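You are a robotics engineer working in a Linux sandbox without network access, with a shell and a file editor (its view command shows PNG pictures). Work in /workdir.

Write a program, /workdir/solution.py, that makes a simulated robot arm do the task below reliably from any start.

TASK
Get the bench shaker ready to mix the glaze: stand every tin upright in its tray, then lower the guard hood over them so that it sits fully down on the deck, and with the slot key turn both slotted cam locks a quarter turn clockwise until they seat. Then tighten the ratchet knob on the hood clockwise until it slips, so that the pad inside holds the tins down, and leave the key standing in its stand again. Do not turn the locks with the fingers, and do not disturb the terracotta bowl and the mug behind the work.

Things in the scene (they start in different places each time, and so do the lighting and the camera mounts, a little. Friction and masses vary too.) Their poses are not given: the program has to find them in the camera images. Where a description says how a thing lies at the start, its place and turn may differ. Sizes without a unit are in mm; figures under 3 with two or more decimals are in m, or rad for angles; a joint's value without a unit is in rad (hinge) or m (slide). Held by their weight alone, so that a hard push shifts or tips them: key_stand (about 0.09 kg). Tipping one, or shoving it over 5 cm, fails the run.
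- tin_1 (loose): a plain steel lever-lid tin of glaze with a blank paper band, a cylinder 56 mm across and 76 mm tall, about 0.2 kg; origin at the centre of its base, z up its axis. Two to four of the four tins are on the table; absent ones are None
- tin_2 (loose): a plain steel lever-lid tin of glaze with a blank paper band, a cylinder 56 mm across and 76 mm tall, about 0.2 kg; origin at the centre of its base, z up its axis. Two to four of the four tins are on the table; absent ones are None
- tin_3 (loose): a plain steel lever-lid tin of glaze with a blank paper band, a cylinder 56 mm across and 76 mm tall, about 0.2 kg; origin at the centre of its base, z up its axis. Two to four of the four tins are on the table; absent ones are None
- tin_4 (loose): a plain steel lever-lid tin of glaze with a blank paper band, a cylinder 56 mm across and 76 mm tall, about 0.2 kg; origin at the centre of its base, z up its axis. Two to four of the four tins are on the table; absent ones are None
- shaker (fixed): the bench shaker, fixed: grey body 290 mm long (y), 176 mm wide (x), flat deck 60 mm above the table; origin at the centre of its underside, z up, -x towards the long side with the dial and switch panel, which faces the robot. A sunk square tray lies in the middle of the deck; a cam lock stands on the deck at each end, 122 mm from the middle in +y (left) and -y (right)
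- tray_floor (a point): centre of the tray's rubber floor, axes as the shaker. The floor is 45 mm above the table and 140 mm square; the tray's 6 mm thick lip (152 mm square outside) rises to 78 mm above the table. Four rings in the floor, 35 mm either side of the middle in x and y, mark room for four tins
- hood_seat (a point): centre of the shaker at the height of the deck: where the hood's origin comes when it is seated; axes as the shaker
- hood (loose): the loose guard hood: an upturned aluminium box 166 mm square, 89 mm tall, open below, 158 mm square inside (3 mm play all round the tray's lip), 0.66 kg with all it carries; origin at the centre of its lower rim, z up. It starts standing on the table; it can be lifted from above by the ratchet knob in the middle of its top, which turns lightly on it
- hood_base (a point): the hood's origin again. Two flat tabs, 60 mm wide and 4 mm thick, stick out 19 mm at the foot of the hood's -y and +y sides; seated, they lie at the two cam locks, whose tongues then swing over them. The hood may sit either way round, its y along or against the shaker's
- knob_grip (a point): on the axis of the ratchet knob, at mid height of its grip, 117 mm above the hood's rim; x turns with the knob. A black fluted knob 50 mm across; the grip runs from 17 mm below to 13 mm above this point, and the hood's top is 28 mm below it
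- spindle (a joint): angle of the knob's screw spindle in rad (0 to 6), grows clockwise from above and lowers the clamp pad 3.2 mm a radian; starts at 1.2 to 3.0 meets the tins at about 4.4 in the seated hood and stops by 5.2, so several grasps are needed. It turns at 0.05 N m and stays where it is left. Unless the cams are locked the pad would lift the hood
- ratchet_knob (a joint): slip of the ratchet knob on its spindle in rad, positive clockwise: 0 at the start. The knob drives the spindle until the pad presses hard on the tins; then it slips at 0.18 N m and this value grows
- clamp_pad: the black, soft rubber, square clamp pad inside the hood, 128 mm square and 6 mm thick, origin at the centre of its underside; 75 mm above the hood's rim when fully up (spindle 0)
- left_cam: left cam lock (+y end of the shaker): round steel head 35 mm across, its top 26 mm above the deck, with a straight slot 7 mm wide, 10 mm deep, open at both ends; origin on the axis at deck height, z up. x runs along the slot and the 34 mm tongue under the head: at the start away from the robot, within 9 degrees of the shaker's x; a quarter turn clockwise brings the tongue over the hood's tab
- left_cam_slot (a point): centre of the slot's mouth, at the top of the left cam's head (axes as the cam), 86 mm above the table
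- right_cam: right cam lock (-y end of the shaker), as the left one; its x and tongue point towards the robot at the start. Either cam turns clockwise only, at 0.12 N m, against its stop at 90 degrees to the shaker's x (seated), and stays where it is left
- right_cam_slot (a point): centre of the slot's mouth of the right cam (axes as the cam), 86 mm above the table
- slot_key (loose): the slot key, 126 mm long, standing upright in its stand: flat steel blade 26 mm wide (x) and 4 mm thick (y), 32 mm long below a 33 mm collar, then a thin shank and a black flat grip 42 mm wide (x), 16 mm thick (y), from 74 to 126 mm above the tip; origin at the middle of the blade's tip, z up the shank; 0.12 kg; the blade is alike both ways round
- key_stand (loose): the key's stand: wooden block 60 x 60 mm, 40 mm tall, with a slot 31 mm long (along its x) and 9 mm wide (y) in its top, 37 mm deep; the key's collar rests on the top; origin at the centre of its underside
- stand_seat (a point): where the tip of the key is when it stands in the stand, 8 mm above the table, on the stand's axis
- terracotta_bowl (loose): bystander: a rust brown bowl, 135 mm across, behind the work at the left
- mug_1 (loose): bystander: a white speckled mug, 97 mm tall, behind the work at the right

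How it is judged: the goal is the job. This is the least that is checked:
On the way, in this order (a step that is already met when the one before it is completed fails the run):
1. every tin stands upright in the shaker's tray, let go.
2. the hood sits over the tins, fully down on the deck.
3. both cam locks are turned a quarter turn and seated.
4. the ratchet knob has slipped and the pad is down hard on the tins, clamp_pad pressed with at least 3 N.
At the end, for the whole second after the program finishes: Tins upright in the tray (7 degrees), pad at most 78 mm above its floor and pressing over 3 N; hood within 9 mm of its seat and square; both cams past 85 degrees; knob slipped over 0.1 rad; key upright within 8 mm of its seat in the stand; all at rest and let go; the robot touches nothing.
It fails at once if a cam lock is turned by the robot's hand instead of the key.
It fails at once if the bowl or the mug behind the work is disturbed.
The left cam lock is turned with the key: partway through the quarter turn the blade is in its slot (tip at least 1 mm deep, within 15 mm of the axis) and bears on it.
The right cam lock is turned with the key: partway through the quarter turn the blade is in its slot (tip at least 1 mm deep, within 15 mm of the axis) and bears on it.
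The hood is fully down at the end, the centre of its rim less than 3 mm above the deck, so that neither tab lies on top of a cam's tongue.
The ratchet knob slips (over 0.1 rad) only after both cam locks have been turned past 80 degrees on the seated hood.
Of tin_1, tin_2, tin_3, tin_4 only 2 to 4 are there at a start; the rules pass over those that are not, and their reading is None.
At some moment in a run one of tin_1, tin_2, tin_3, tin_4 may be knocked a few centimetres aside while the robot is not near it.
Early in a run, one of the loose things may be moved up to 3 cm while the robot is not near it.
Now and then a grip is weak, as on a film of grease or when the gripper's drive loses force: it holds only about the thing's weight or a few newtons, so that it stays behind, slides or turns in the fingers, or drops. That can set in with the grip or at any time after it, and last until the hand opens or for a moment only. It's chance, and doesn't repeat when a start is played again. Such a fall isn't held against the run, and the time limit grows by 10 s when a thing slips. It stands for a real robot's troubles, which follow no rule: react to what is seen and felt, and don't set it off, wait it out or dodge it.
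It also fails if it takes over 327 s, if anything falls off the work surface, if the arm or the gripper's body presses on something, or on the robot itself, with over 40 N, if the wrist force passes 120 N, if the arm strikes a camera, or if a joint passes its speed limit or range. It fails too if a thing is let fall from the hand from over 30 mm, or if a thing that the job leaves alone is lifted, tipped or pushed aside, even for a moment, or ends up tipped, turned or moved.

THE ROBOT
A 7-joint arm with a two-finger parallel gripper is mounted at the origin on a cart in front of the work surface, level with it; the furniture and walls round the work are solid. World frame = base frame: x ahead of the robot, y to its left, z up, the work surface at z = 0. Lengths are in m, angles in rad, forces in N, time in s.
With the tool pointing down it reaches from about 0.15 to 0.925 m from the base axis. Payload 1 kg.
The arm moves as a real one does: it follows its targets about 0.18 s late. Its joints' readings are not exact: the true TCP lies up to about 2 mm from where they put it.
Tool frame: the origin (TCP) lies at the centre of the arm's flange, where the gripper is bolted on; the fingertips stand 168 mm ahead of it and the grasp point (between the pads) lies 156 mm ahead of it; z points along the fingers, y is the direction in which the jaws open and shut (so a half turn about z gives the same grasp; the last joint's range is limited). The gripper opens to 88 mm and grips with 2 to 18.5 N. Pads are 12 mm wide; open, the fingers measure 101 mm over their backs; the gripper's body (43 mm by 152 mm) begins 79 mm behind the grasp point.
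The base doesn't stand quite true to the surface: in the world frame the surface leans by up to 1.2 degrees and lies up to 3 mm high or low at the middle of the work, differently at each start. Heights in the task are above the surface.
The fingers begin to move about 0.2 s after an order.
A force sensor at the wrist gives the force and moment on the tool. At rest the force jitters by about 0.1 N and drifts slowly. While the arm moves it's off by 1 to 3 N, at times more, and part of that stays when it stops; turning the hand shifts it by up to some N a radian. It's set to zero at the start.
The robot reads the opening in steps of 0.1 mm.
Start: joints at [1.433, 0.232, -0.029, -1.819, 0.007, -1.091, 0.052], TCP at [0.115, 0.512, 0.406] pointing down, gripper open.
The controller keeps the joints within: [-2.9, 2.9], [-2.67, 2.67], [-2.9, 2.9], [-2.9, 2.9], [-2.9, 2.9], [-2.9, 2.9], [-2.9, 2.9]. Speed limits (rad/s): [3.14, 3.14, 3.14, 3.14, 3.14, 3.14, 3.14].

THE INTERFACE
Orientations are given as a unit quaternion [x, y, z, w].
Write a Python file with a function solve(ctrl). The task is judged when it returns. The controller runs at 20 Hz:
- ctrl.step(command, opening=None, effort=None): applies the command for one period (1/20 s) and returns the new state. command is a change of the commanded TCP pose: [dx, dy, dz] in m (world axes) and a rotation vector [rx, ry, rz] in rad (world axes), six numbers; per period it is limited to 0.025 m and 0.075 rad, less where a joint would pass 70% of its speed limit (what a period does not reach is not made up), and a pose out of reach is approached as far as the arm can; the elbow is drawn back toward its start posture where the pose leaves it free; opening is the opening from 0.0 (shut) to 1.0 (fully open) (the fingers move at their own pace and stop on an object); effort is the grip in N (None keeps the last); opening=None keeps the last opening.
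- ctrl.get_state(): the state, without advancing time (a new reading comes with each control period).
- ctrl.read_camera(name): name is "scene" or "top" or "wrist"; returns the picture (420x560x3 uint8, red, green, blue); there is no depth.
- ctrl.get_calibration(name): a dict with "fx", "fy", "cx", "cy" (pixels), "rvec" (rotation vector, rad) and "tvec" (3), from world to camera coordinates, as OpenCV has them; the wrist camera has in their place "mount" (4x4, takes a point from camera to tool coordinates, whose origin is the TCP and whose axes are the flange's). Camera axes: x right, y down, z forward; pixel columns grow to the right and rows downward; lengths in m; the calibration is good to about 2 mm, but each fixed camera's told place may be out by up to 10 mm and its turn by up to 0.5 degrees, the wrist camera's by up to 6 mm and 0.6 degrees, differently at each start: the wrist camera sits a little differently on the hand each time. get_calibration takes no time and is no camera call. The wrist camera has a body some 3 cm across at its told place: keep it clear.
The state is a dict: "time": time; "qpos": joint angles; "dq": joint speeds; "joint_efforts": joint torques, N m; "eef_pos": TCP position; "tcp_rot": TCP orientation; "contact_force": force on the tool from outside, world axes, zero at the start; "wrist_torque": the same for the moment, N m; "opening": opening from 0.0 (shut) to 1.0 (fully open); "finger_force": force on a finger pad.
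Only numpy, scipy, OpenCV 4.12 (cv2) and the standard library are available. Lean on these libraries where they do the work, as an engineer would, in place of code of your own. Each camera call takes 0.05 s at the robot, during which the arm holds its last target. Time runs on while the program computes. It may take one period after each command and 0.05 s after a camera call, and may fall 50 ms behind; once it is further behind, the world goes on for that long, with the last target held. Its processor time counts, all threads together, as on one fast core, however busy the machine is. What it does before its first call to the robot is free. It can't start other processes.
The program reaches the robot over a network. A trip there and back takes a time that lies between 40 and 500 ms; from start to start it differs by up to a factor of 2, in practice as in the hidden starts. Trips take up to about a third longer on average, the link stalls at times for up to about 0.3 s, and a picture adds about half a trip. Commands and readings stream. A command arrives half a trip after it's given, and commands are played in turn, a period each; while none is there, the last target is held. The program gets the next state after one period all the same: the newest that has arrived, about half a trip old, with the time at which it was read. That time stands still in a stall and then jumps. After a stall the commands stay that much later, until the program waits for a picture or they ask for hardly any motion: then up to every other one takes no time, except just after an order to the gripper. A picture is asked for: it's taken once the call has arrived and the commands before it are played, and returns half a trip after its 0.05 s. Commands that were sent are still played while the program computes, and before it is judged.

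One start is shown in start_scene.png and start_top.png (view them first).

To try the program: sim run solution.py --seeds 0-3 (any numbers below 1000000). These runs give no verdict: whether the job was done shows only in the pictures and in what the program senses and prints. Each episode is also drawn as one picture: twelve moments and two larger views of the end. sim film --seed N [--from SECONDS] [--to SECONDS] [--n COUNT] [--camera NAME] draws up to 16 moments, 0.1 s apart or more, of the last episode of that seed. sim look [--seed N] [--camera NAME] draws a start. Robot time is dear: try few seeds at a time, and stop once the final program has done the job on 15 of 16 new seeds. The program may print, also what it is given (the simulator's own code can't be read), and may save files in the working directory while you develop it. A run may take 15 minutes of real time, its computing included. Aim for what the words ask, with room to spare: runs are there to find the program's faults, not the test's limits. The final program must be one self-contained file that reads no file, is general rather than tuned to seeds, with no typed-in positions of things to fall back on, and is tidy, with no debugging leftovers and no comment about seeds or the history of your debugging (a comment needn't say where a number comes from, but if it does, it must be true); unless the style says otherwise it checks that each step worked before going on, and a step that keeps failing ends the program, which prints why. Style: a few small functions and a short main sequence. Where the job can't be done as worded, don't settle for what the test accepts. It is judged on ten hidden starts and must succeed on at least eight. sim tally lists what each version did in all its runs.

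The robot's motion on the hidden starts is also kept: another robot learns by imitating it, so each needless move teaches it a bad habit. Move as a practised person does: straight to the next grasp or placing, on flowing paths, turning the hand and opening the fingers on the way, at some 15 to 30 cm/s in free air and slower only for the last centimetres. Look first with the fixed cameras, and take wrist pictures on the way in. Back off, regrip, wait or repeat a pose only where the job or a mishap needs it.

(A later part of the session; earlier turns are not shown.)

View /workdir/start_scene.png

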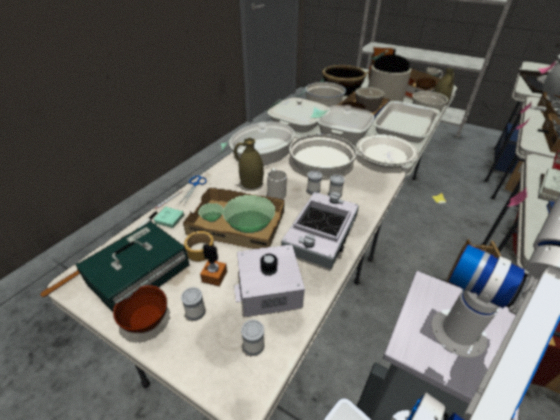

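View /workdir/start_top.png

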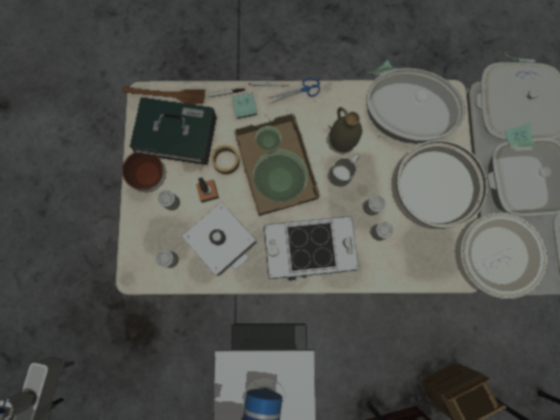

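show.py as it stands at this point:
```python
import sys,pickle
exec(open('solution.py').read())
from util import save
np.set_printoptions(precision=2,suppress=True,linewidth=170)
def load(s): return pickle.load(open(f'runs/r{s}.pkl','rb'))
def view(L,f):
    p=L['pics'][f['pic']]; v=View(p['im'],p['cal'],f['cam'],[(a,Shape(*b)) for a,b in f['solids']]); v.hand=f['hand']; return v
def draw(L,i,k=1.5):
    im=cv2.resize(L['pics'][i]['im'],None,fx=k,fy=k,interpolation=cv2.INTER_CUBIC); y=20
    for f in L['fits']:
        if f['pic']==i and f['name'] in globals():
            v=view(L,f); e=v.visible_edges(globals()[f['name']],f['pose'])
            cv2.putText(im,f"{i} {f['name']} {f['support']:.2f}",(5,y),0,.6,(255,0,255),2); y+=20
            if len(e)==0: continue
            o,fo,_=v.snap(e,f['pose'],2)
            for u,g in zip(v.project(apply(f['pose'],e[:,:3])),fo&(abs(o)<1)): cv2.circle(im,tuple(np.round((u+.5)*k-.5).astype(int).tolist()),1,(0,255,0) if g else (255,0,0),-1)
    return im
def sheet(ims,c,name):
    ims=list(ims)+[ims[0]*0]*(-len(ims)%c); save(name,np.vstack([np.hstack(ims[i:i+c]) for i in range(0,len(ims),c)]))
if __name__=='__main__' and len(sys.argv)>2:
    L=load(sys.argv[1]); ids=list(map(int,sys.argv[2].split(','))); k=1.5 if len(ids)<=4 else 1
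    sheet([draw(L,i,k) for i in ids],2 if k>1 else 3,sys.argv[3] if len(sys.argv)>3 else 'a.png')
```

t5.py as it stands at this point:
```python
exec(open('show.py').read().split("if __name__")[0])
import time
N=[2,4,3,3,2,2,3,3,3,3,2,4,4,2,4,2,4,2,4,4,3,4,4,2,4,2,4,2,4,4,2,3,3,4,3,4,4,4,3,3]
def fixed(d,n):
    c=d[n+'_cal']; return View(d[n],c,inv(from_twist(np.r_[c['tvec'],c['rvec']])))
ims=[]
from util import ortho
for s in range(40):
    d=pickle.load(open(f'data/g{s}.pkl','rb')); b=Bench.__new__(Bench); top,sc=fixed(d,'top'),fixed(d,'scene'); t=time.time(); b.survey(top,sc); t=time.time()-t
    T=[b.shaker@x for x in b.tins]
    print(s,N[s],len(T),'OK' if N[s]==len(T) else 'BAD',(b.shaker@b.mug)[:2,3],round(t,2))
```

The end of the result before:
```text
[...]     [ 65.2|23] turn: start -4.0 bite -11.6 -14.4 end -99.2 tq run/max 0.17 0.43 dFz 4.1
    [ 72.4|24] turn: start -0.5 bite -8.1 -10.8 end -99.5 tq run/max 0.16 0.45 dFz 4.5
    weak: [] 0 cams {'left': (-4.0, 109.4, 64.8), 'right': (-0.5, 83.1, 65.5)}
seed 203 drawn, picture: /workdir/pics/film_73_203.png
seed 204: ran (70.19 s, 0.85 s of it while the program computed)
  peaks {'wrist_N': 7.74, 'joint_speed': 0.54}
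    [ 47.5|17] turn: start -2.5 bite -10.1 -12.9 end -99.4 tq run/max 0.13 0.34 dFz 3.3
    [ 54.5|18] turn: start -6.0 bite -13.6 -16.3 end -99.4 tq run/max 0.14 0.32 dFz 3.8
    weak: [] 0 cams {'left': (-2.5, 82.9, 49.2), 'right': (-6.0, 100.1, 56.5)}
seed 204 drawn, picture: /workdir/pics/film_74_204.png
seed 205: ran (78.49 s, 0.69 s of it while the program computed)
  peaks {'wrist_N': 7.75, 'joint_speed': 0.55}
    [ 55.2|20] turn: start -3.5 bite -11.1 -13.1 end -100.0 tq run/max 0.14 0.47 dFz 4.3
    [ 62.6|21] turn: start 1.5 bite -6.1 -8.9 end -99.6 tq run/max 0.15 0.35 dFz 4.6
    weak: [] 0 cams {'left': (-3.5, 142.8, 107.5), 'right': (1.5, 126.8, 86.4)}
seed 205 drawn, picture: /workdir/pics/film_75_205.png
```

```bash
cd /workdir && cat > ver.py <<'E'
exec(open('show.py').read().split("if __name__")[0])
rows=[]
for s in sys.argv[1:]:
    L=load(s); tops=[p for p in L['pics'] if p['name']=='top']
    def crop(im): return cv2.resize(im[130:300,100:400],(494,280),interpolation=cv2.INTER_CUBIC)
    n0,n1=L['pics'][-2]['n'],L['pics'][-1]['n']; st=[r for c,o,r in L['steps'][n0-1:n1+8]]
    t=np.array([r['wrist_torque'][2] for r in st]); q=np.array([r['qpos'][6] for r in st]); q=abs(q-q[0]); t-=t[0]
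    im=np.full((280,250,3),255,np.uint8)
    for y in (0,.1,.2,.3): cv2.line(im,(0,int(240-y*700)),(500,int(240-y*700)),(200,200,200))
    cv2.polylines(im,[np.c_[q*50,240-t*700].astype(np.int32)],False,(255,0,0),2); cv2.putText(im,s,(5,20),0,.7,(0,0,0),2)
    rows.append(np.hstack([crop(tops[-1]['im']),crop(L['end']['top']),cv2.resize(L['end']['wrist'],(373,280)),im]))
save('a.png',np.vstack(rows))
E
python3 ver.py 200 201 202 203 204 205
```

View /workdir/a.png

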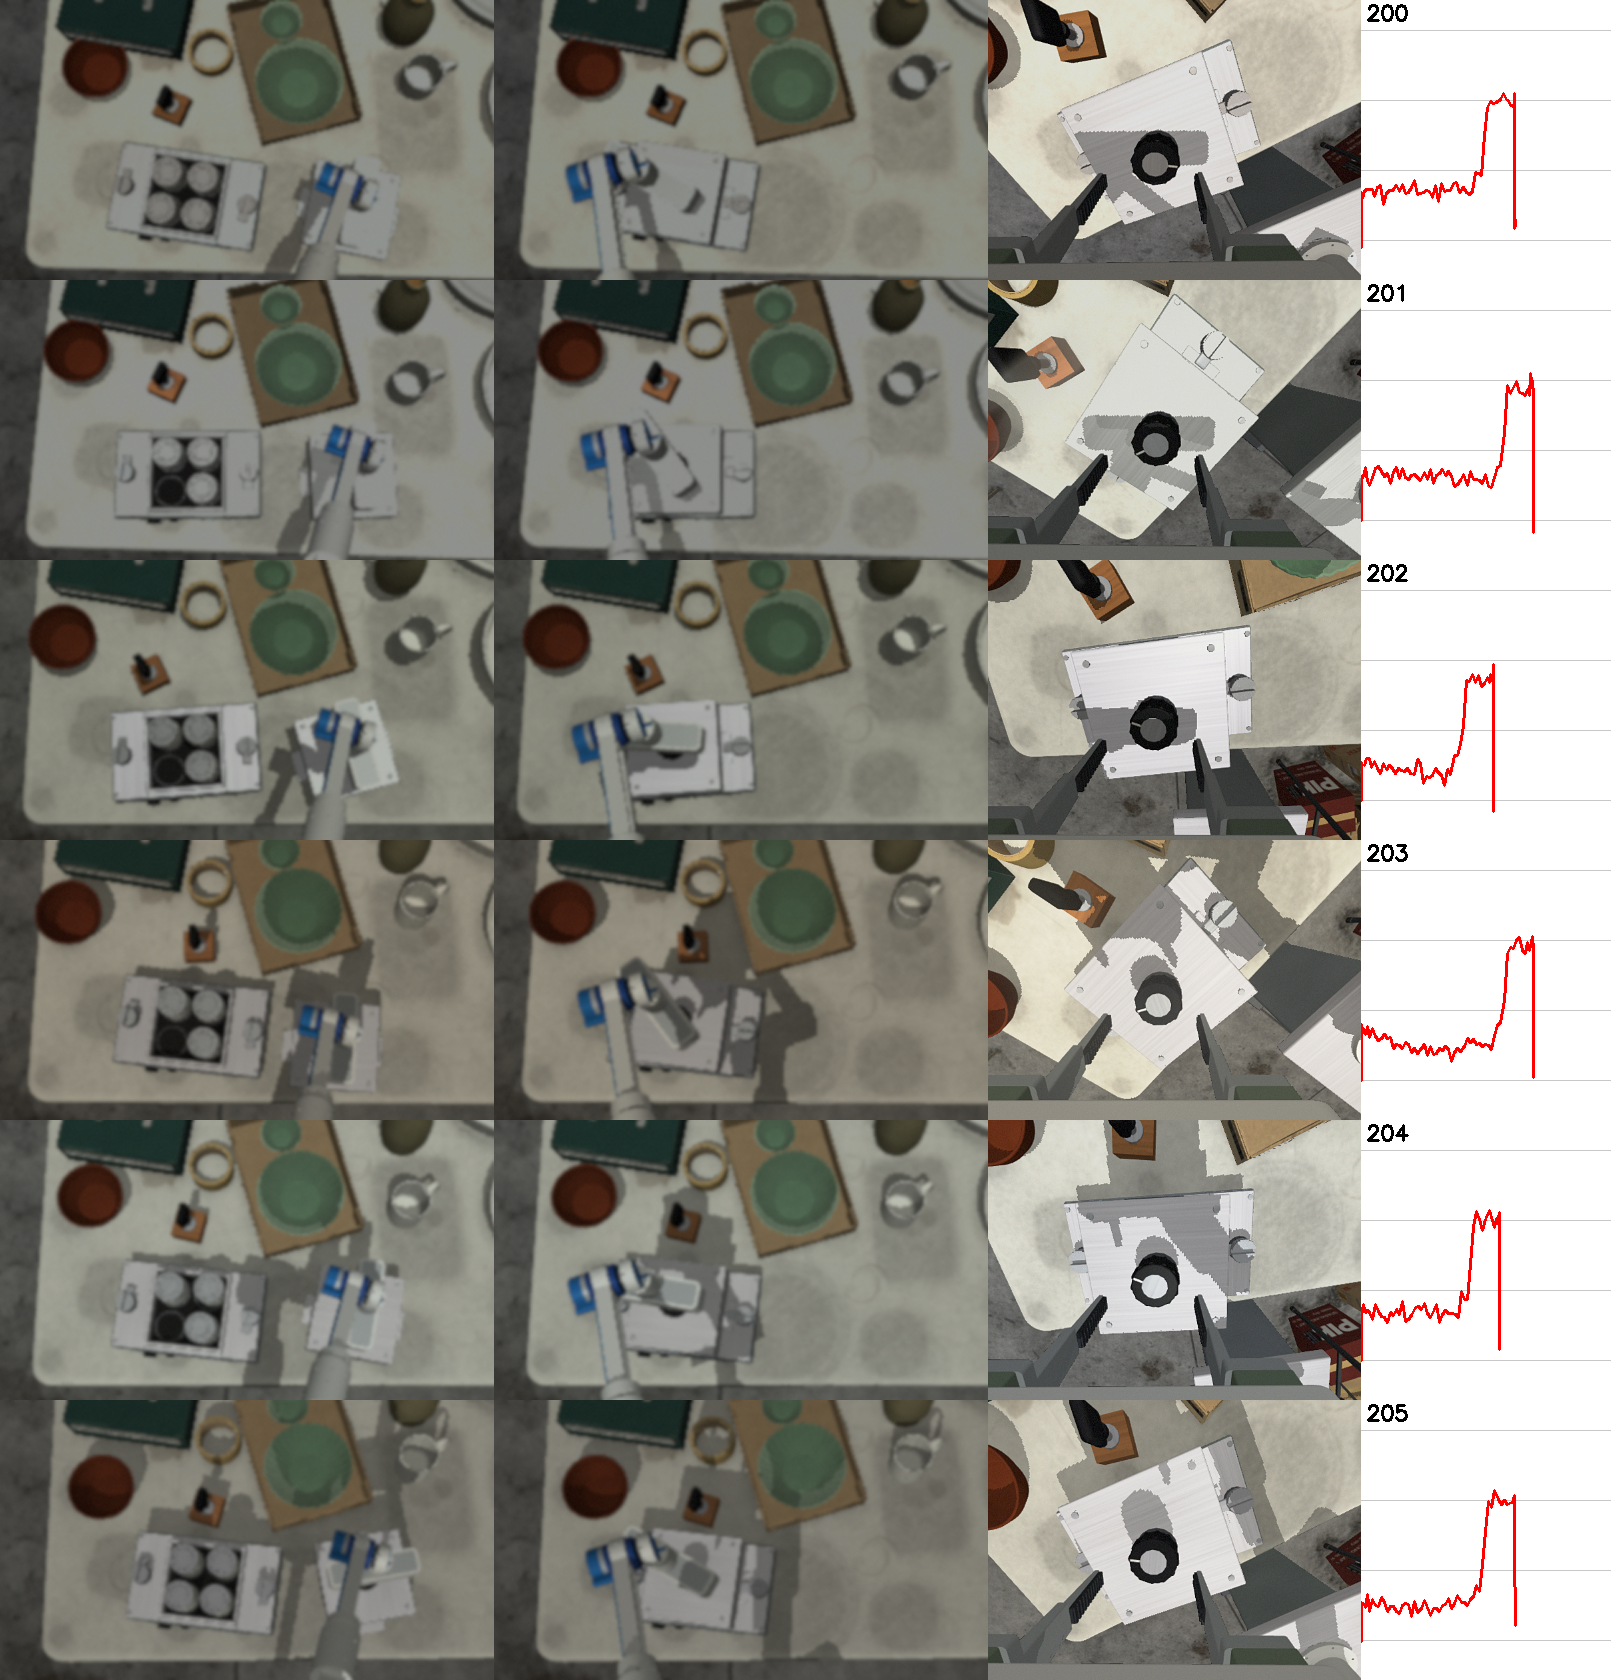

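```bash
cd /workdir && md5sum solution.py && (sim run solution.py --seeds 206-208 > runs/f1.txt 2>&1 & sim run solution.py --seeds 209-211 > runs/f2.txt 2>&1 & sim run solution.py --seeds 212-215 > runs/f3.txt 2>&1 & wait); cat runs/f?.txt | sed 's/peaks (.*limit):/peaks/'; sim tally | tail -9
```

```text
5ccf80590a5080ec259dfc09a9c164da  solution.py
seed 206: ran (68.65 s, 0.38 s of it while the program computed)
  peaks {'wrist_N': 7.71, 'joint_speed': 0.54}
seed 207: ran (64.12 s, 2.29 s of it while the program computed)
  peaks {'wrist_N': 7.75, 'joint_speed': 0.54}
  printed:
    handle_tin: no tin stands where one was expected
seed 208: ran (68.58 s, 0.42 s of it while the program computed)
  peaks {'wrist_N': 7.73, 'joint_speed': 0.53}
seed 206 drawn, picture: /workdir/pics/film_82_206.png
seed 207 drawn, picture: /workdir/pics/film_82_207.png
seed 208 drawn, picture: /workdir/pics/film_82_208.png
3 run
seed 209: ran (76.31 s, 0.53 s of it while the program computed)
  peaks {'wrist_N': 7.75, 'joint_speed': 0.54}
seed 210: ran (73.93 s, 0.57 s of it while the program computed)
  peaks {'wrist_N': 10.47, 'joint_speed': 0.57}
seed 211: ran (78.12 s, 3.38 s of it while the program computed)
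  peaks {'wrist_N': 7.71, 'joint_speed': 0.54}
  printed:
    handle_tin: no tin stands where one was expected
    load_and_cover: a tin in the tray seems to have been knocked
seed 209 drawn, picture: /workdir/pics/film_79_209.png
seed 210 drawn, picture: /workdir/pics/film_79_210.png
seed 211 drawn, picture: /workdir/pics/film_79_211.png
3 run
seed 212: ran (65.76 s, 0.43 s of it while the program computed)
  peaks {'wrist_N': 10.5, 'joint_speed': 0.55}
seed 213: ran (76.21 s, 0.5 s of it while the program computed)
  peaks {'wrist_N': 7.69, 'joint_speed': 0.55}
seed 214: ran (60.51 s, 0.46 s of it while the program computed)
  peaks {'wrist_N': 7.7, 'joint_speed': 0.55}
seed 215: ran (58.4 s, 0.42 s of it while the program computed)
  peaks {'wrist_N': 7.73, 'joint_speed': 0.56}
seed 212 drawn, picture: /workdir/pics/film_85_212.png
seed 213 drawn, picture: /workdir/pics/film_85_213.png
seed 214 drawn, picture: /workdir/pics/film_85_214.png
seed 215 drawn, picture: /workdir/pics/film_85_215.png
4 run
version 28, dev_105.py: 1 runs, on seeds 105; peak wrist force 8 N, highest fall 0 mm, largest shift of a thing to be left alone 0 mm
version 29, dev_102.py: 1 runs, on seeds 102; peak wrist force 11 N, highest fall 1 mm, largest shift of a thing to be left alone 0 mm
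version 30, dev_202.py: 1 runs, on seeds 202; peak wrist force 8 N, highest fall 0 mm, largest shift of a thing to be left alone 0 mm
version 31, dev_200.py: 1 runs, on seeds 200; peak wrist force 8 N, highest fall 0 mm, largest shift of a thing to be left alone 0 mm
version 32, dev_201.py: 1 runs, on seeds 201; peak wrist force 8 N, highest fall 0 mm, largest shift of a thing to be left alone 0 mm
version 33, dev_204.py: 1 runs, on seeds 204; peak wrist force 8 N, highest fall 0 mm, largest shift of a thing to be left alone 0 mm
version 34, dev_203.py: 1 runs, on seeds 203; peak wrist force 8 N, highest fall 0 mm, largest shift of a thing to be left alone 0 mm
version 35, dev_205.py: 1 runs, on seeds 205; peak wrist force 8 N, highest fall 0 mm, largest shift of a thing to be left alone 0 mm
version 36, solution.py as it stands: 10 runs, on seeds 206-215; peak wrist force 10 N, highest fall 0 mm, largest shift of a thing to be left alone 0 mm
```

View /workdir/pics/film_82_207.png

View /workdir/pics/film_79_211.png

```bash
cd /workdir && ls *.py; cat grab.py 2>/dev/null
```

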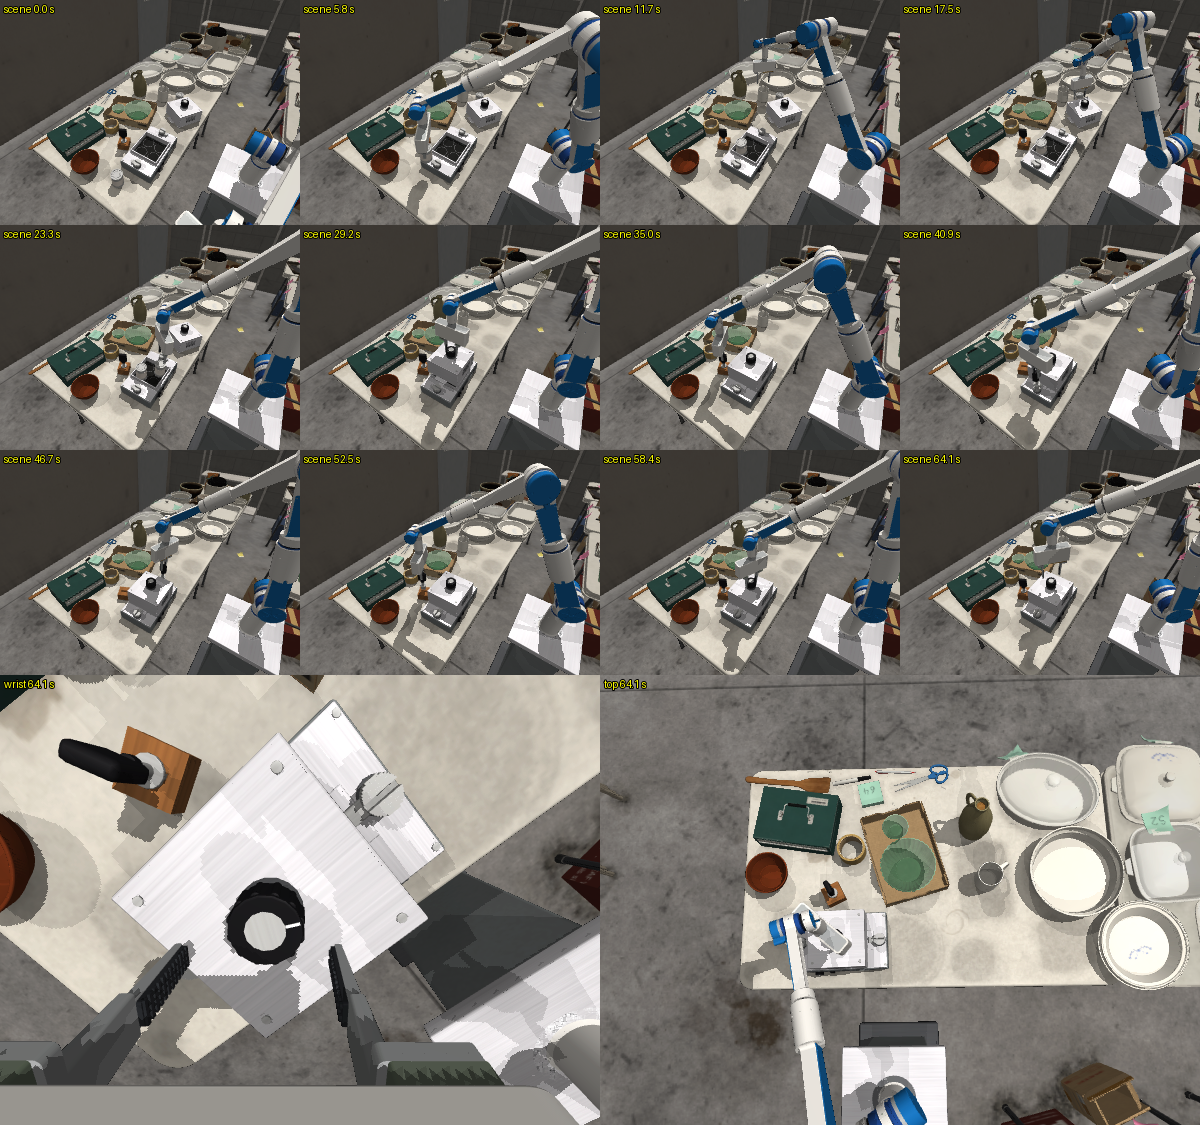

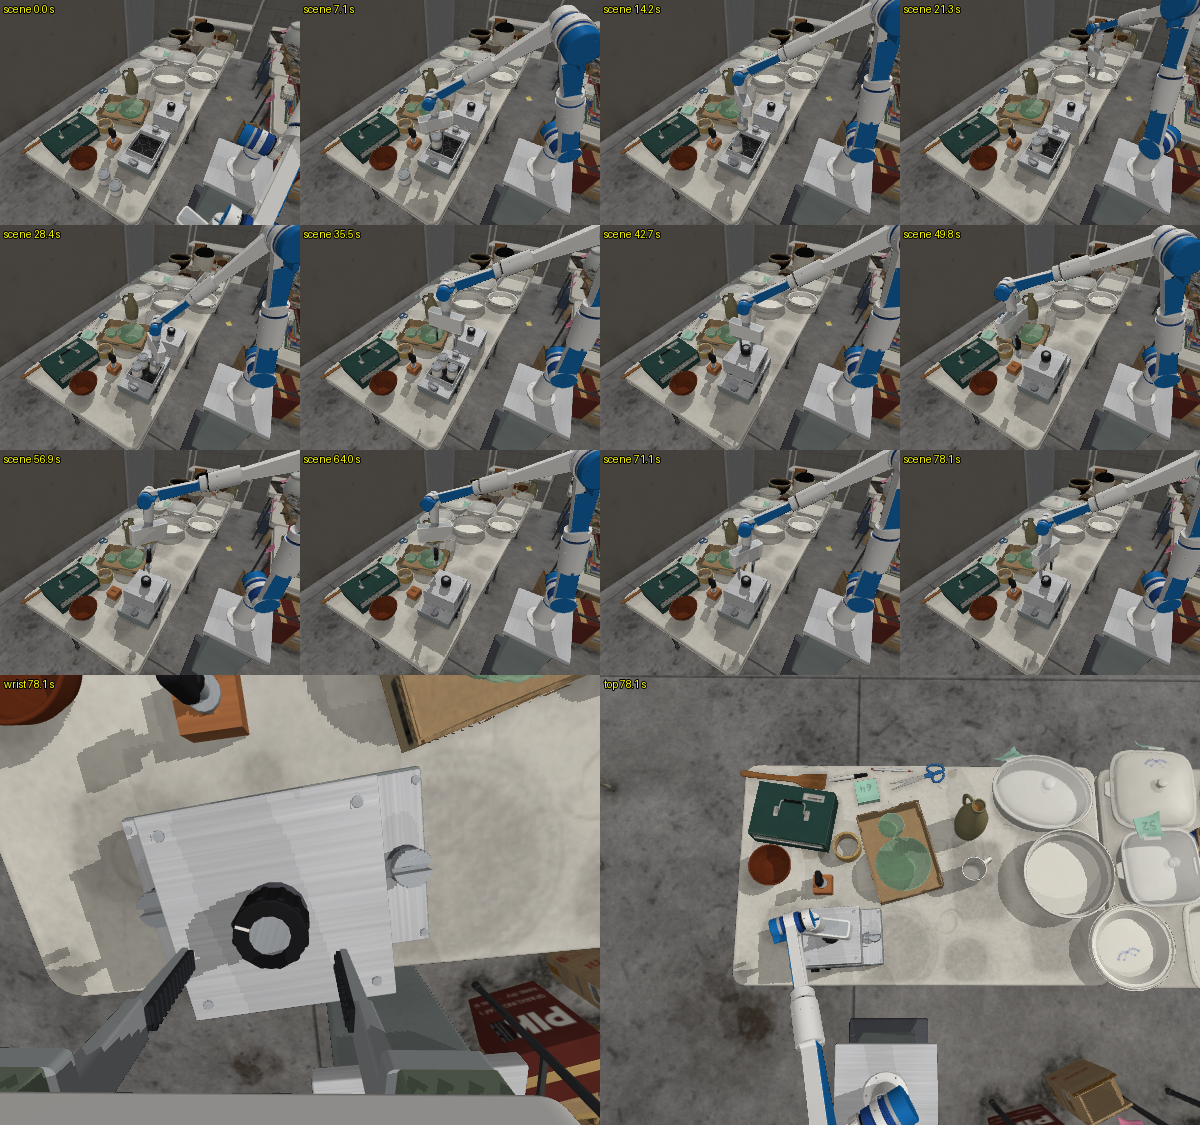

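```text
an1.py
ex1.py
grab.py
hook_drop.py
hook_weak.py
p0.py
p1.py
p2.py
p3.py
p4.py
rep.py
show.py
solution.py
t1.py
t10.py
t11.py
t12.py
t13.py
t14.py
t15.py
t16.py
t17.py
t18.py
t2.py
t3.py
t4.py
t5.py
t6.py
t7.py
t8.py
t9.py
tail.py
util.py
ver.py
import pickle
def solve(ctrl):
    d={'state':ctrl.get_state()}
    for n in ('scene','top','wrist'):
        d[n]=ctrl.read_camera(n); d[n+'_cal']=ctrl.get_calibration(n)
    pickle.dump(d,open('data/last.pkl','wb'))
```

```bash
cd /workdir && for s in 207 211; do sim run grab.py --seeds $s >/dev/null; mv data/last.pkl data/g$s.pkl; done
cat > t19.py <<'E'
exec(open('t5.py').read().split("for s in range")[0])
_ft=find_tins
def find_tins(top,scene,free,mug):
    steel = [np.clip(view.blobs(view.blue, 0.076, 0.022, 0.040), -0.01, 0.05) * 6 for view in (top, scene)]
    st = steel[0] + cv2.dilate(steel[1], np.ones((9, 9)))
    guesses = peaks((top.scan(TIN_FAR) + st) * (free & WORK_STRIP), 8, 0.035); out=[]
    for sc,p in rank(top,scene,TIN_FAR,guesses):
        m=~clear_of(p,CELL); e=st[m].max(initial=0)
        if sc+e>.85 and all(gap(p,q)>.06 for q,*_ in out): out.append((p,sc,e,steel[0][m].max(),top.search(TIN_FAR,p,0,1,blur=1.)[0],top.search(MUG,p,.02,.002,blur=1.)[0]))
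    R.append((s,out,mug)); return _ft(top,scene,free,mug)
R=[]
def fx(p): c=p['cal']; return View(p['im'],c,inv(from_twist(np.r_[c['tvec'],c['rvec']])))
for s in [*range(40),207,211,100,101,102,103,104,105,200,201,202,203,204,205]:
    b=Bench.__new__(Bench)
    if s<40 or s>205: d=pickle.load(open(f'data/g{s}.pkl','rb')); b.survey(fixed(d,'top'),fixed(d,'scene'))
    else: L=load(s); b.survey(fx(L['pics'][0]),fx(L['pics'][1]))
    s,out,mug=R[-1]; print(s,len(b.tins),'mug',round(float(mug[0]),2),mug[1][:2,3],' | '.join(f"{p[0,3]:.2f},{p[1,3]:.2f}: {sc:.2f}+{e:.2f} t{t:.2f} m{m:.2f}" for p,sc,e,e0,t,m in out))
E
python3 t19.py
```

```text
0 2 mug 1.0 [ 0.7  -0.29] 0.45,0.42: 1.29+0.60 t0.64 m0.36 | 0.56,0.41: 1.27+0.60 t0.62 m0.35 | 0.69,-0.29: 0.84+0.02 t0.58 m0.52
1 4 mug 1.13 [ 0.65 -0.24] 0.53,0.32: 1.42+0.60 t0.67 m0.39 | 0.59,0.40: 1.41+0.60 t0.66 m0.38 | 0.38,-0.36: 1.36+0.60 t0.61 m0.57 | 0.56,-0.37: 1.21+0.57 t0.61 m0.36 | 0.63,-0.22: 0.81+0.07 t0.40 m0.61
2 3 mug 0.77 [ 0.7  -0.24] 0.56,0.40: 1.24+0.57 t0.56 m0.38 | 0.52,-0.47: 1.17+0.52 t0.70 m0.41 | 0.60,-0.30: 1.12+0.57 t0.62 m0.46
3 3 mug 1.19 [ 0.7  -0.26] 0.54,0.44: 1.46+0.50 t0.62 m0.29 | 0.44,-0.41: 1.43+0.60 t0.67 m0.29 | 0.62,-0.35: 1.33+0.60 t0.64 m0.28
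4 2 mug 1.28 [ 0.71 -0.24] 0.56,0.40: 1.51+0.49 t0.68 m0.33 | 0.46,0.39: 1.48+0.57 t0.66 m0.35
5 2 mug 1.16 [ 0.65 -0.31] 0.50,-0.43: 1.30+0.57 t0.55 m0.38 | 0.59,-0.40: 0.97+0.52 t0.42 m0.33 | 0.65,-0.30: 0.94+0.36 t0.51 m0.68 | 0.68,0.09: 0.48+0.39 t0.29 m0.33
6 3 mug 1.22 [ 0.69 -0.28] 0.53,0.40: 1.23+0.48 t0.46 m0.36 | 0.40,-0.43: 1.22+0.57 t0.48 m0.39 | 0.60,-0.36: 0.88+0.52 t0.38 m0.36 | 0.68,-0.27: 0.75+0.16 t0.43 m0.69
7 3 mug 1.24 [ 0.68 -0.27] 0.52,0.42: 1.52+0.48 t0.74 m0.37 | 0.38,-0.41: 1.36+0.44 t0.62 m0.58 | 0.59,-0.36: 1.28+0.43 t0.58 m0.35 | 0.67,-0.26: 0.93+0.23 t0.54 m0.70
8 3 mug 1.37 [ 0.68 -0.29] 0.47,0.41: 1.35+0.60 t0.57 m0.37 | 0.56,0.39: 1.34+0.59 t0.54 m0.28 | 0.47,-0.33: 1.14+0.60 t0.62 m0.31 | 0.68,-0.29: 1.03+0.42 t0.61 m0.80
9 3 mug 1.13 [ 0.71 -0.24] 0.60,0.36: 1.28+0.60 t0.53 m0.34 | 0.52,0.36: 1.28+0.60 t0.54 m0.45 | 0.56,-0.36: 1.06+0.60 t0.54 m0.43
10 2 mug 0.88 [ 0.71 -0.28] 0.56,0.43: 1.55+0.60 t0.81 m0.35 | 0.42,-0.46: 1.40+0.60 t0.67 m0.34
11 4 mug 0.8 [ 0.67 -0.29] 0.55,0.44: 1.20+0.57 t0.58 m0.24 | 0.37,-0.29: 1.08+0.58 t0.65 m0.36 | 0.40,0.43: 1.04+0.55 t0.51 m0.31 | 0.52,-0.39: 0.92+0.59 t0.58 m0.30
12 4 mug 1.36 [ 0.68 -0.26] 0.58,0.32: 1.30+0.56 t0.51 m0.29 | 0.39,0.41: 1.30+0.56 t0.59 m0.53 | 0.48,-0.47: 1.28+0.56 t0.56 m0.36 | 0.60,-0.39: 1.19+0.48 t0.45 m0.27 | 0.67,-0.25: 0.90+0.24 t0.58 m0.75
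13 2 mug 1.04 [ 0.68 -0.28] 0.39,0.36: 1.18+0.50 t0.48 m0.50 | 0.51,-0.40: 1.00+0.46 t0.38 m0.34 | 0.67,-0.28: 0.91+0.02 t0.59 m0.53
14 4 mug 0.65 [ 0.66 -0.26] 0.38,0.37: 1.40+0.60 t0.74 m0.44 | 0.57,0.41: 1.40+0.60 t0.74 m0.36 | 0.45,-0.36: 1.14+0.60 t0.64 m0.53 | 0.54,-0.44: 0.97+0.60 t0.58 m0.45
15 2 mug 1.24 [ 0.71 -0.29] 0.52,0.40: 1.15+0.37 t0.41 m0.21 | 0.55,-0.37: 1.06+0.22 t0.46 m0.24
16 4 mug 1.49 [ 0.7  -0.26] 0.57,0.38: 1.24+0.51 t0.48 m0.40 | 0.63,-0.34: 1.17+0.51 t0.50 m0.36 | 0.44,-0.50: 1.10+0.53 t0.44 m0.28 | 0.47,0.42: 1.09+0.40 t0.37 m0.36 | 0.68,-0.25: 0.81+0.27 t0.57 m0.83
17 2 mug 1.11 [ 0.68 -0.23] 0.42,0.42: 1.37+0.60 t0.61 m0.42 | 0.52,-0.38: 1.24+0.60 t0.53 m0.30 | 0.67,-0.22: 0.62+0.28 t0.44 m0.64
18 4 mug 1.1 [ 0.71 -0.25] 0.38,-0.44: 1.46+0.60 t0.70 m0.54 | 0.62,0.30: 1.43+0.60 t0.64 m0.33 | 0.46,0.40: 1.42+0.60 t0.59 m0.32 | 0.54,-0.42: 1.37+0.60 t0.72 m0.33
19 4 mug 1.11 [ 0.71 -0.29] 0.60,0.33: 1.36+0.51 t0.63 m0.29 | 0.41,0.36: 1.27+0.50 t0.63 m0.32 | 0.42,-0.35: 1.18+0.44 t0.45 m0.29 | 0.56,-0.38: 1.07+0.45 t0.43 m0.33
20 3 mug 0.69 [ 0.69 -0.28] 0.62,0.34: 1.22+0.60 t0.59 m0.29 | 0.54,-0.43: 1.01+0.60 t0.45 m0.19 | 0.62,-0.37: 0.93+0.60 t0.35 m0.04
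21 4 mug 1.26 [ 0.73 -0.25] 0.40,0.39: 1.48+0.60 t0.76 m0.49 | 0.54,0.41: 1.46+0.60 t0.68 m0.35 | 0.60,-0.31: 1.13+0.60 t0.51 m0.41 | 0.49,-0.25: 0.99+0.46 t0.64 m0.45
22 4 mug 1.28 [ 0.67 -0.28] 0.44,-0.46: 1.49+0.60 t0.75 m0.37 | 0.44,0.37: 1.36+0.60 t0.58 m0.36 | 0.58,0.41: 1.29+0.53 t0.52 m0.36 | 0.51,-0.38: 1.19+0.60 t0.64 m0.31 | 0.67,-0.28: 0.98+0.35 t0.58 m0.74
23 2 mug 0.86 [ 0.68 -0.28] 0.52,-0.45: 0.95+0.60 t0.66 m0.30 | 0.49,-0.32: 0.92+0.60 t0.58 m0.18
24 4 mug 1.48 [ 0.7  -0.28] 0.47,-0.49: 1.12+0.60 t0.51 m0.37 | 0.56,0.42: 1.08+0.22 t0.41 m0.38 | 0.38,0.43: 0.93+0.14 t0.40 m0.58 | 0.68,-0.26: 0.87+0.22 t0.51 m0.75 | 0.52,-0.36: 0.84+0.28 t0.31 m0.26
25 2 mug 0.7 [ 0.73 -0.27] 0.38,-0.39: 1.31+0.60 t0.60 m0.37 | 0.40,0.43: 1.27+0.60 t0.53 m0.26 | 0.68,0.13: 0.56+0.32 t0.32 m0.36
26 4 mug 1.21 [ 0.68 -0.25] 0.42,0.41: 1.38+0.60 t0.58 m0.43 | 0.51,0.45: 1.35+0.58 t0.53 m0.39 | 0.57,-0.35: 1.30+0.60 t0.63 m0.28 | 0.46,-0.28: 1.06+0.60 t0.64 m0.29 | 0.68,-0.25: 1.06+0.17 t0.60 m0.68
27 2 mug 1.26 [ 0.73 -0.26] 0.62,0.33: 1.41+0.60 t0.66 m0.42 | 0.50,0.34: 1.38+0.60 t0.66 m0.39
28 4 mug 1.37 [ 0.64 -0.25] 0.50,0.43: 1.30+0.60 t0.58 m0.39 | 0.59,0.37: 1.30+0.60 t0.55 m0.49 | 0.59,-0.37: 1.20+0.59 t0.51 m0.35 | 0.49,-0.32: 1.02+0.60 t0.47 m0.32 | 0.64,-0.24: 0.87+0.06 t0.48 m0.76
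29 4 mug 0.95 [ 0.68 -0.27] 0.47,0.41: 1.50+0.60 t0.70 m0.32 | 0.55,0.36: 1.49+0.60 t0.68 m0.36 | 0.38,-0.46: 1.48+0.60 t0.71 m0.55 | 0.52,-0.33: 1.40+0.60 t0.65 m0.30 | 0.69,-0.27: 0.87+0.02 t0.59 m0.59
30 2 mug 1.0 [ 0.68 -0.24] 0.46,-0.40: 1.26+0.21 t0.63 m0.46 | 0.53,-0.38: 0.92+0.54 t0.45 m0.35 | 0.48,-0.48: 0.83+0.39 t0.20 m0.23
31 3 mug 1.37 [ 0.73 -0.27] 0.57,-0.40: 1.25+0.46 t0.56 m0.37 | 0.62,0.36: 1.18+0.51 t0.45 m0.40 | 0.46,0.43: 1.09+0.43 t0.51 m0.42
32 3 mug 1.4 [ 0.72 -0.27] 0.53,0.44: 1.26+0.25 t0.52 m0.30 | 0.57,-0.37: 1.21+0.19 t0.45 m0.34 | 0.42,-0.46: 1.12+0.50 t0.48 m0.31
33 4 mug 1.01 [ 0.65 -0.28] 0.57,0.42: 1.37+0.49 t0.67 m0.43 | 0.50,-0.46: 1.23+0.47 t0.63 m0.33 | 0.51,0.30: 1.21+0.54 t0.57 m0.35 | 0.58,-0.38: 0.97+0.34 t0.45 m0.28
34 3 mug 1.3 [ 0.7  -0.26] 0.48,-0.43: 1.33+0.58 t0.60 m0.36 | 0.48,0.42: 1.32+0.48 t0.58 m0.35 | 0.54,-0.37: 0.81+0.49 t0.51 m0.34 | 0.68,-0.24: 0.68+0.30 t0.46 m0.68
35 4 mug 1.13 [ 0.78 -0.38] 0.52,-0.41: 1.37+0.60 t0.77 m0.31 | 0.44,0.44: 1.36+0.47 t0.55 m0.33 | 0.63,0.32: 1.35+0.59 t0.56 m0.43 | 0.64,-0.31: 1.28+0.60 t0.62 m0.28
36 4 mug 1.38 [ 0.7  -0.25] 0.45,0.42: 1.44+0.55 t0.61 m0.35 | 0.54,-0.41: 1.41+0.60 t0.61 m0.38 | 0.61,0.34: 1.36+0.60 t0.53 m0.33 | 0.58,-0.32: 1.12+0.60 t0.59 m0.35 | 0.68,-0.24: 0.73+0.33 t0.52 m0.75
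37 4 mug 1.16 [ 0.72 -0.23] 0.38,-0.37: 1.57+0.60 t0.78 m0.50 | 0.62,0.37: 1.50+0.60 t0.71 m0.31 | 0.42,0.43: 1.48+0.60 t0.72 m0.43 | 0.60,-0.37: 1.37+0.60 t0.72 m0.36
38 3 mug 1.29 [ 0.7  -0.26] 0.47,-0.39: 1.41+0.54 t0.67 m0.30 | 0.57,0.41: 1.36+0.48 t0.65 m0.32 | 0.56,-0.38: 1.34+0.51 t0.59 m0.29 | 0.69,-0.27: 0.88+0.25 t0.57 m0.65
39 3 mug 1.38 [ 0.72 -0.3 ] 0.53,-0.42: 1.40+0.60 t0.68 m0.32 | 0.57,0.37: 1.37+0.60 t0.58 m0.39 | 0.62,-0.32: 1.35+0.60 t0.71 m0.33
207 3 mug 1.01 [ 0.67 -0.31] 0.50,0.38: 1.24+0.54 t0.55 m0.40 | 0.68,-0.32: 1.07+0.03 t0.67 m0.54 | 0.55,-0.35: 0.73+0.50 t0.37 m0.34
211 4 mug 0.63 [ 0.68 -0.27] 0.44,-0.39: 1.42+0.60 t0.72 m0.30 | 0.47,0.41: 1.25+0.60 t0.58 m0.44 | 0.55,0.39: 1.18+0.60 t0.61 m0.35 | 0.42,-0.30: 0.89+0.13 t0.56 m0.26
100 4 mug 1.17 [ 0.69 -0.32] 0.48,0.41: 1.25+0.48 t0.55 m0.43 | 0.49,-0.47: 1.21+0.47 t0.56 m0.38 | 0.54,0.36: 1.02+0.53 t0.41 m0.42 | 0.55,-0.37: 0.85+0.42 t0.52 m0.40 | 0.68,-0.32: 0.62+0.26 t0.38 m0.57
101 3 mug 1.19 [ 0.69 -0.27] 0.45,0.42: 1.33+0.55 t0.65 m0.31 | 0.58,-0.38: 1.33+0.51 t0.50 m0.35 | 0.52,0.35: 1.25+0.56 t0.53 m0.29 | 0.68,-0.27: 0.77+0.20 t0.47 m0.60
102 2 mug 0.87 [ 0.71 -0.24] 0.44,-0.37: 1.33+0.60 t0.69 m0.45 | 0.40,0.42: 1.25+0.60 t0.54 m0.65
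103 2 mug 1.21 [ 0.7  -0.24] 0.61,0.37: 1.28+0.45 t0.60 m0.30 | 0.44,0.43: 1.27+0.45 t0.60 m0.34 | 0.69,-0.23: 0.77+0.18 t0.50 m0.58
104 3 mug 1.25 [ 0.7  -0.23] 0.55,0.39: 1.49+0.60 t0.67 m0.31 | 0.48,-0.36: 1.28+0.59 t0.60 m0.32 | 0.52,-0.44: 1.01+0.60 t0.62 m0.30
105 2 mug 1.32 [ 0.7  -0.26] 0.46,-0.38: 1.41+0.56 t0.64 m0.30 | 0.47,0.42: 1.37+0.53 t0.65 m0.33 | 0.69,-0.25: 0.83+0.27 t0.53 m0.66
200 4 mug 1.51 [ 0.73 -0.31] 0.50,0.41: 1.50+0.45 t0.73 m0.34 | 0.41,0.42: 1.35+0.46 t0.55 m0.32 | 0.43,-0.33: 0.98+0.49 t0.51 m0.30 | 0.57,-0.34: 0.94+0.54 t0.50 m0.33
201 3 mug 1.32 [ 0.68 -0.28] 0.64,0.32: 1.41+0.51 t0.58 m0.33 | 0.39,-0.34: 1.27+0.31 t0.49 m0.33 | 0.52,-0.46: 1.14+0.53 t0.56 m0.29 | 0.67,-0.27: 0.88+0.20 t0.48 m0.76
202 3 mug 1.21 [ 0.71 -0.3 ] 0.41,0.41: 1.49+0.60 t0.74 m0.38 | 0.57,0.39: 1.45+0.60 t0.71 m0.36 | 0.50,-0.29: 0.97+0.51 t0.61 m0.39
203 3 mug 0.88 [ 0.73 -0.28] 0.56,0.41: 1.47+0.60 t0.67 m0.30 | 0.38,0.43: 1.31+0.60 t0.59 m0.49 | 0.41,-0.31: 1.29+0.60 t0.71 m0.46
204 3 mug 0.78 [ 0.7  -0.28] 0.57,0.40: 1.39+0.60 t0.68 m0.43 | 0.48,-0.41: 1.31+0.60 t0.66 m0.34 | 0.58,-0.41: 0.99+0.60 t0.56 m0.39
205 4 mug 0.95 [ 0.73 -0.27] 0.42,0.41: 1.23+0.60 t0.62 m0.28 | 0.42,-0.45: 1.18+0.60 t0.63 m0.23 | 0.52,0.41: 1.17+0.60 t0.53 m0.29 | 0.52,-0.45: 1.09+0.60 t0.63 m0.23
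```

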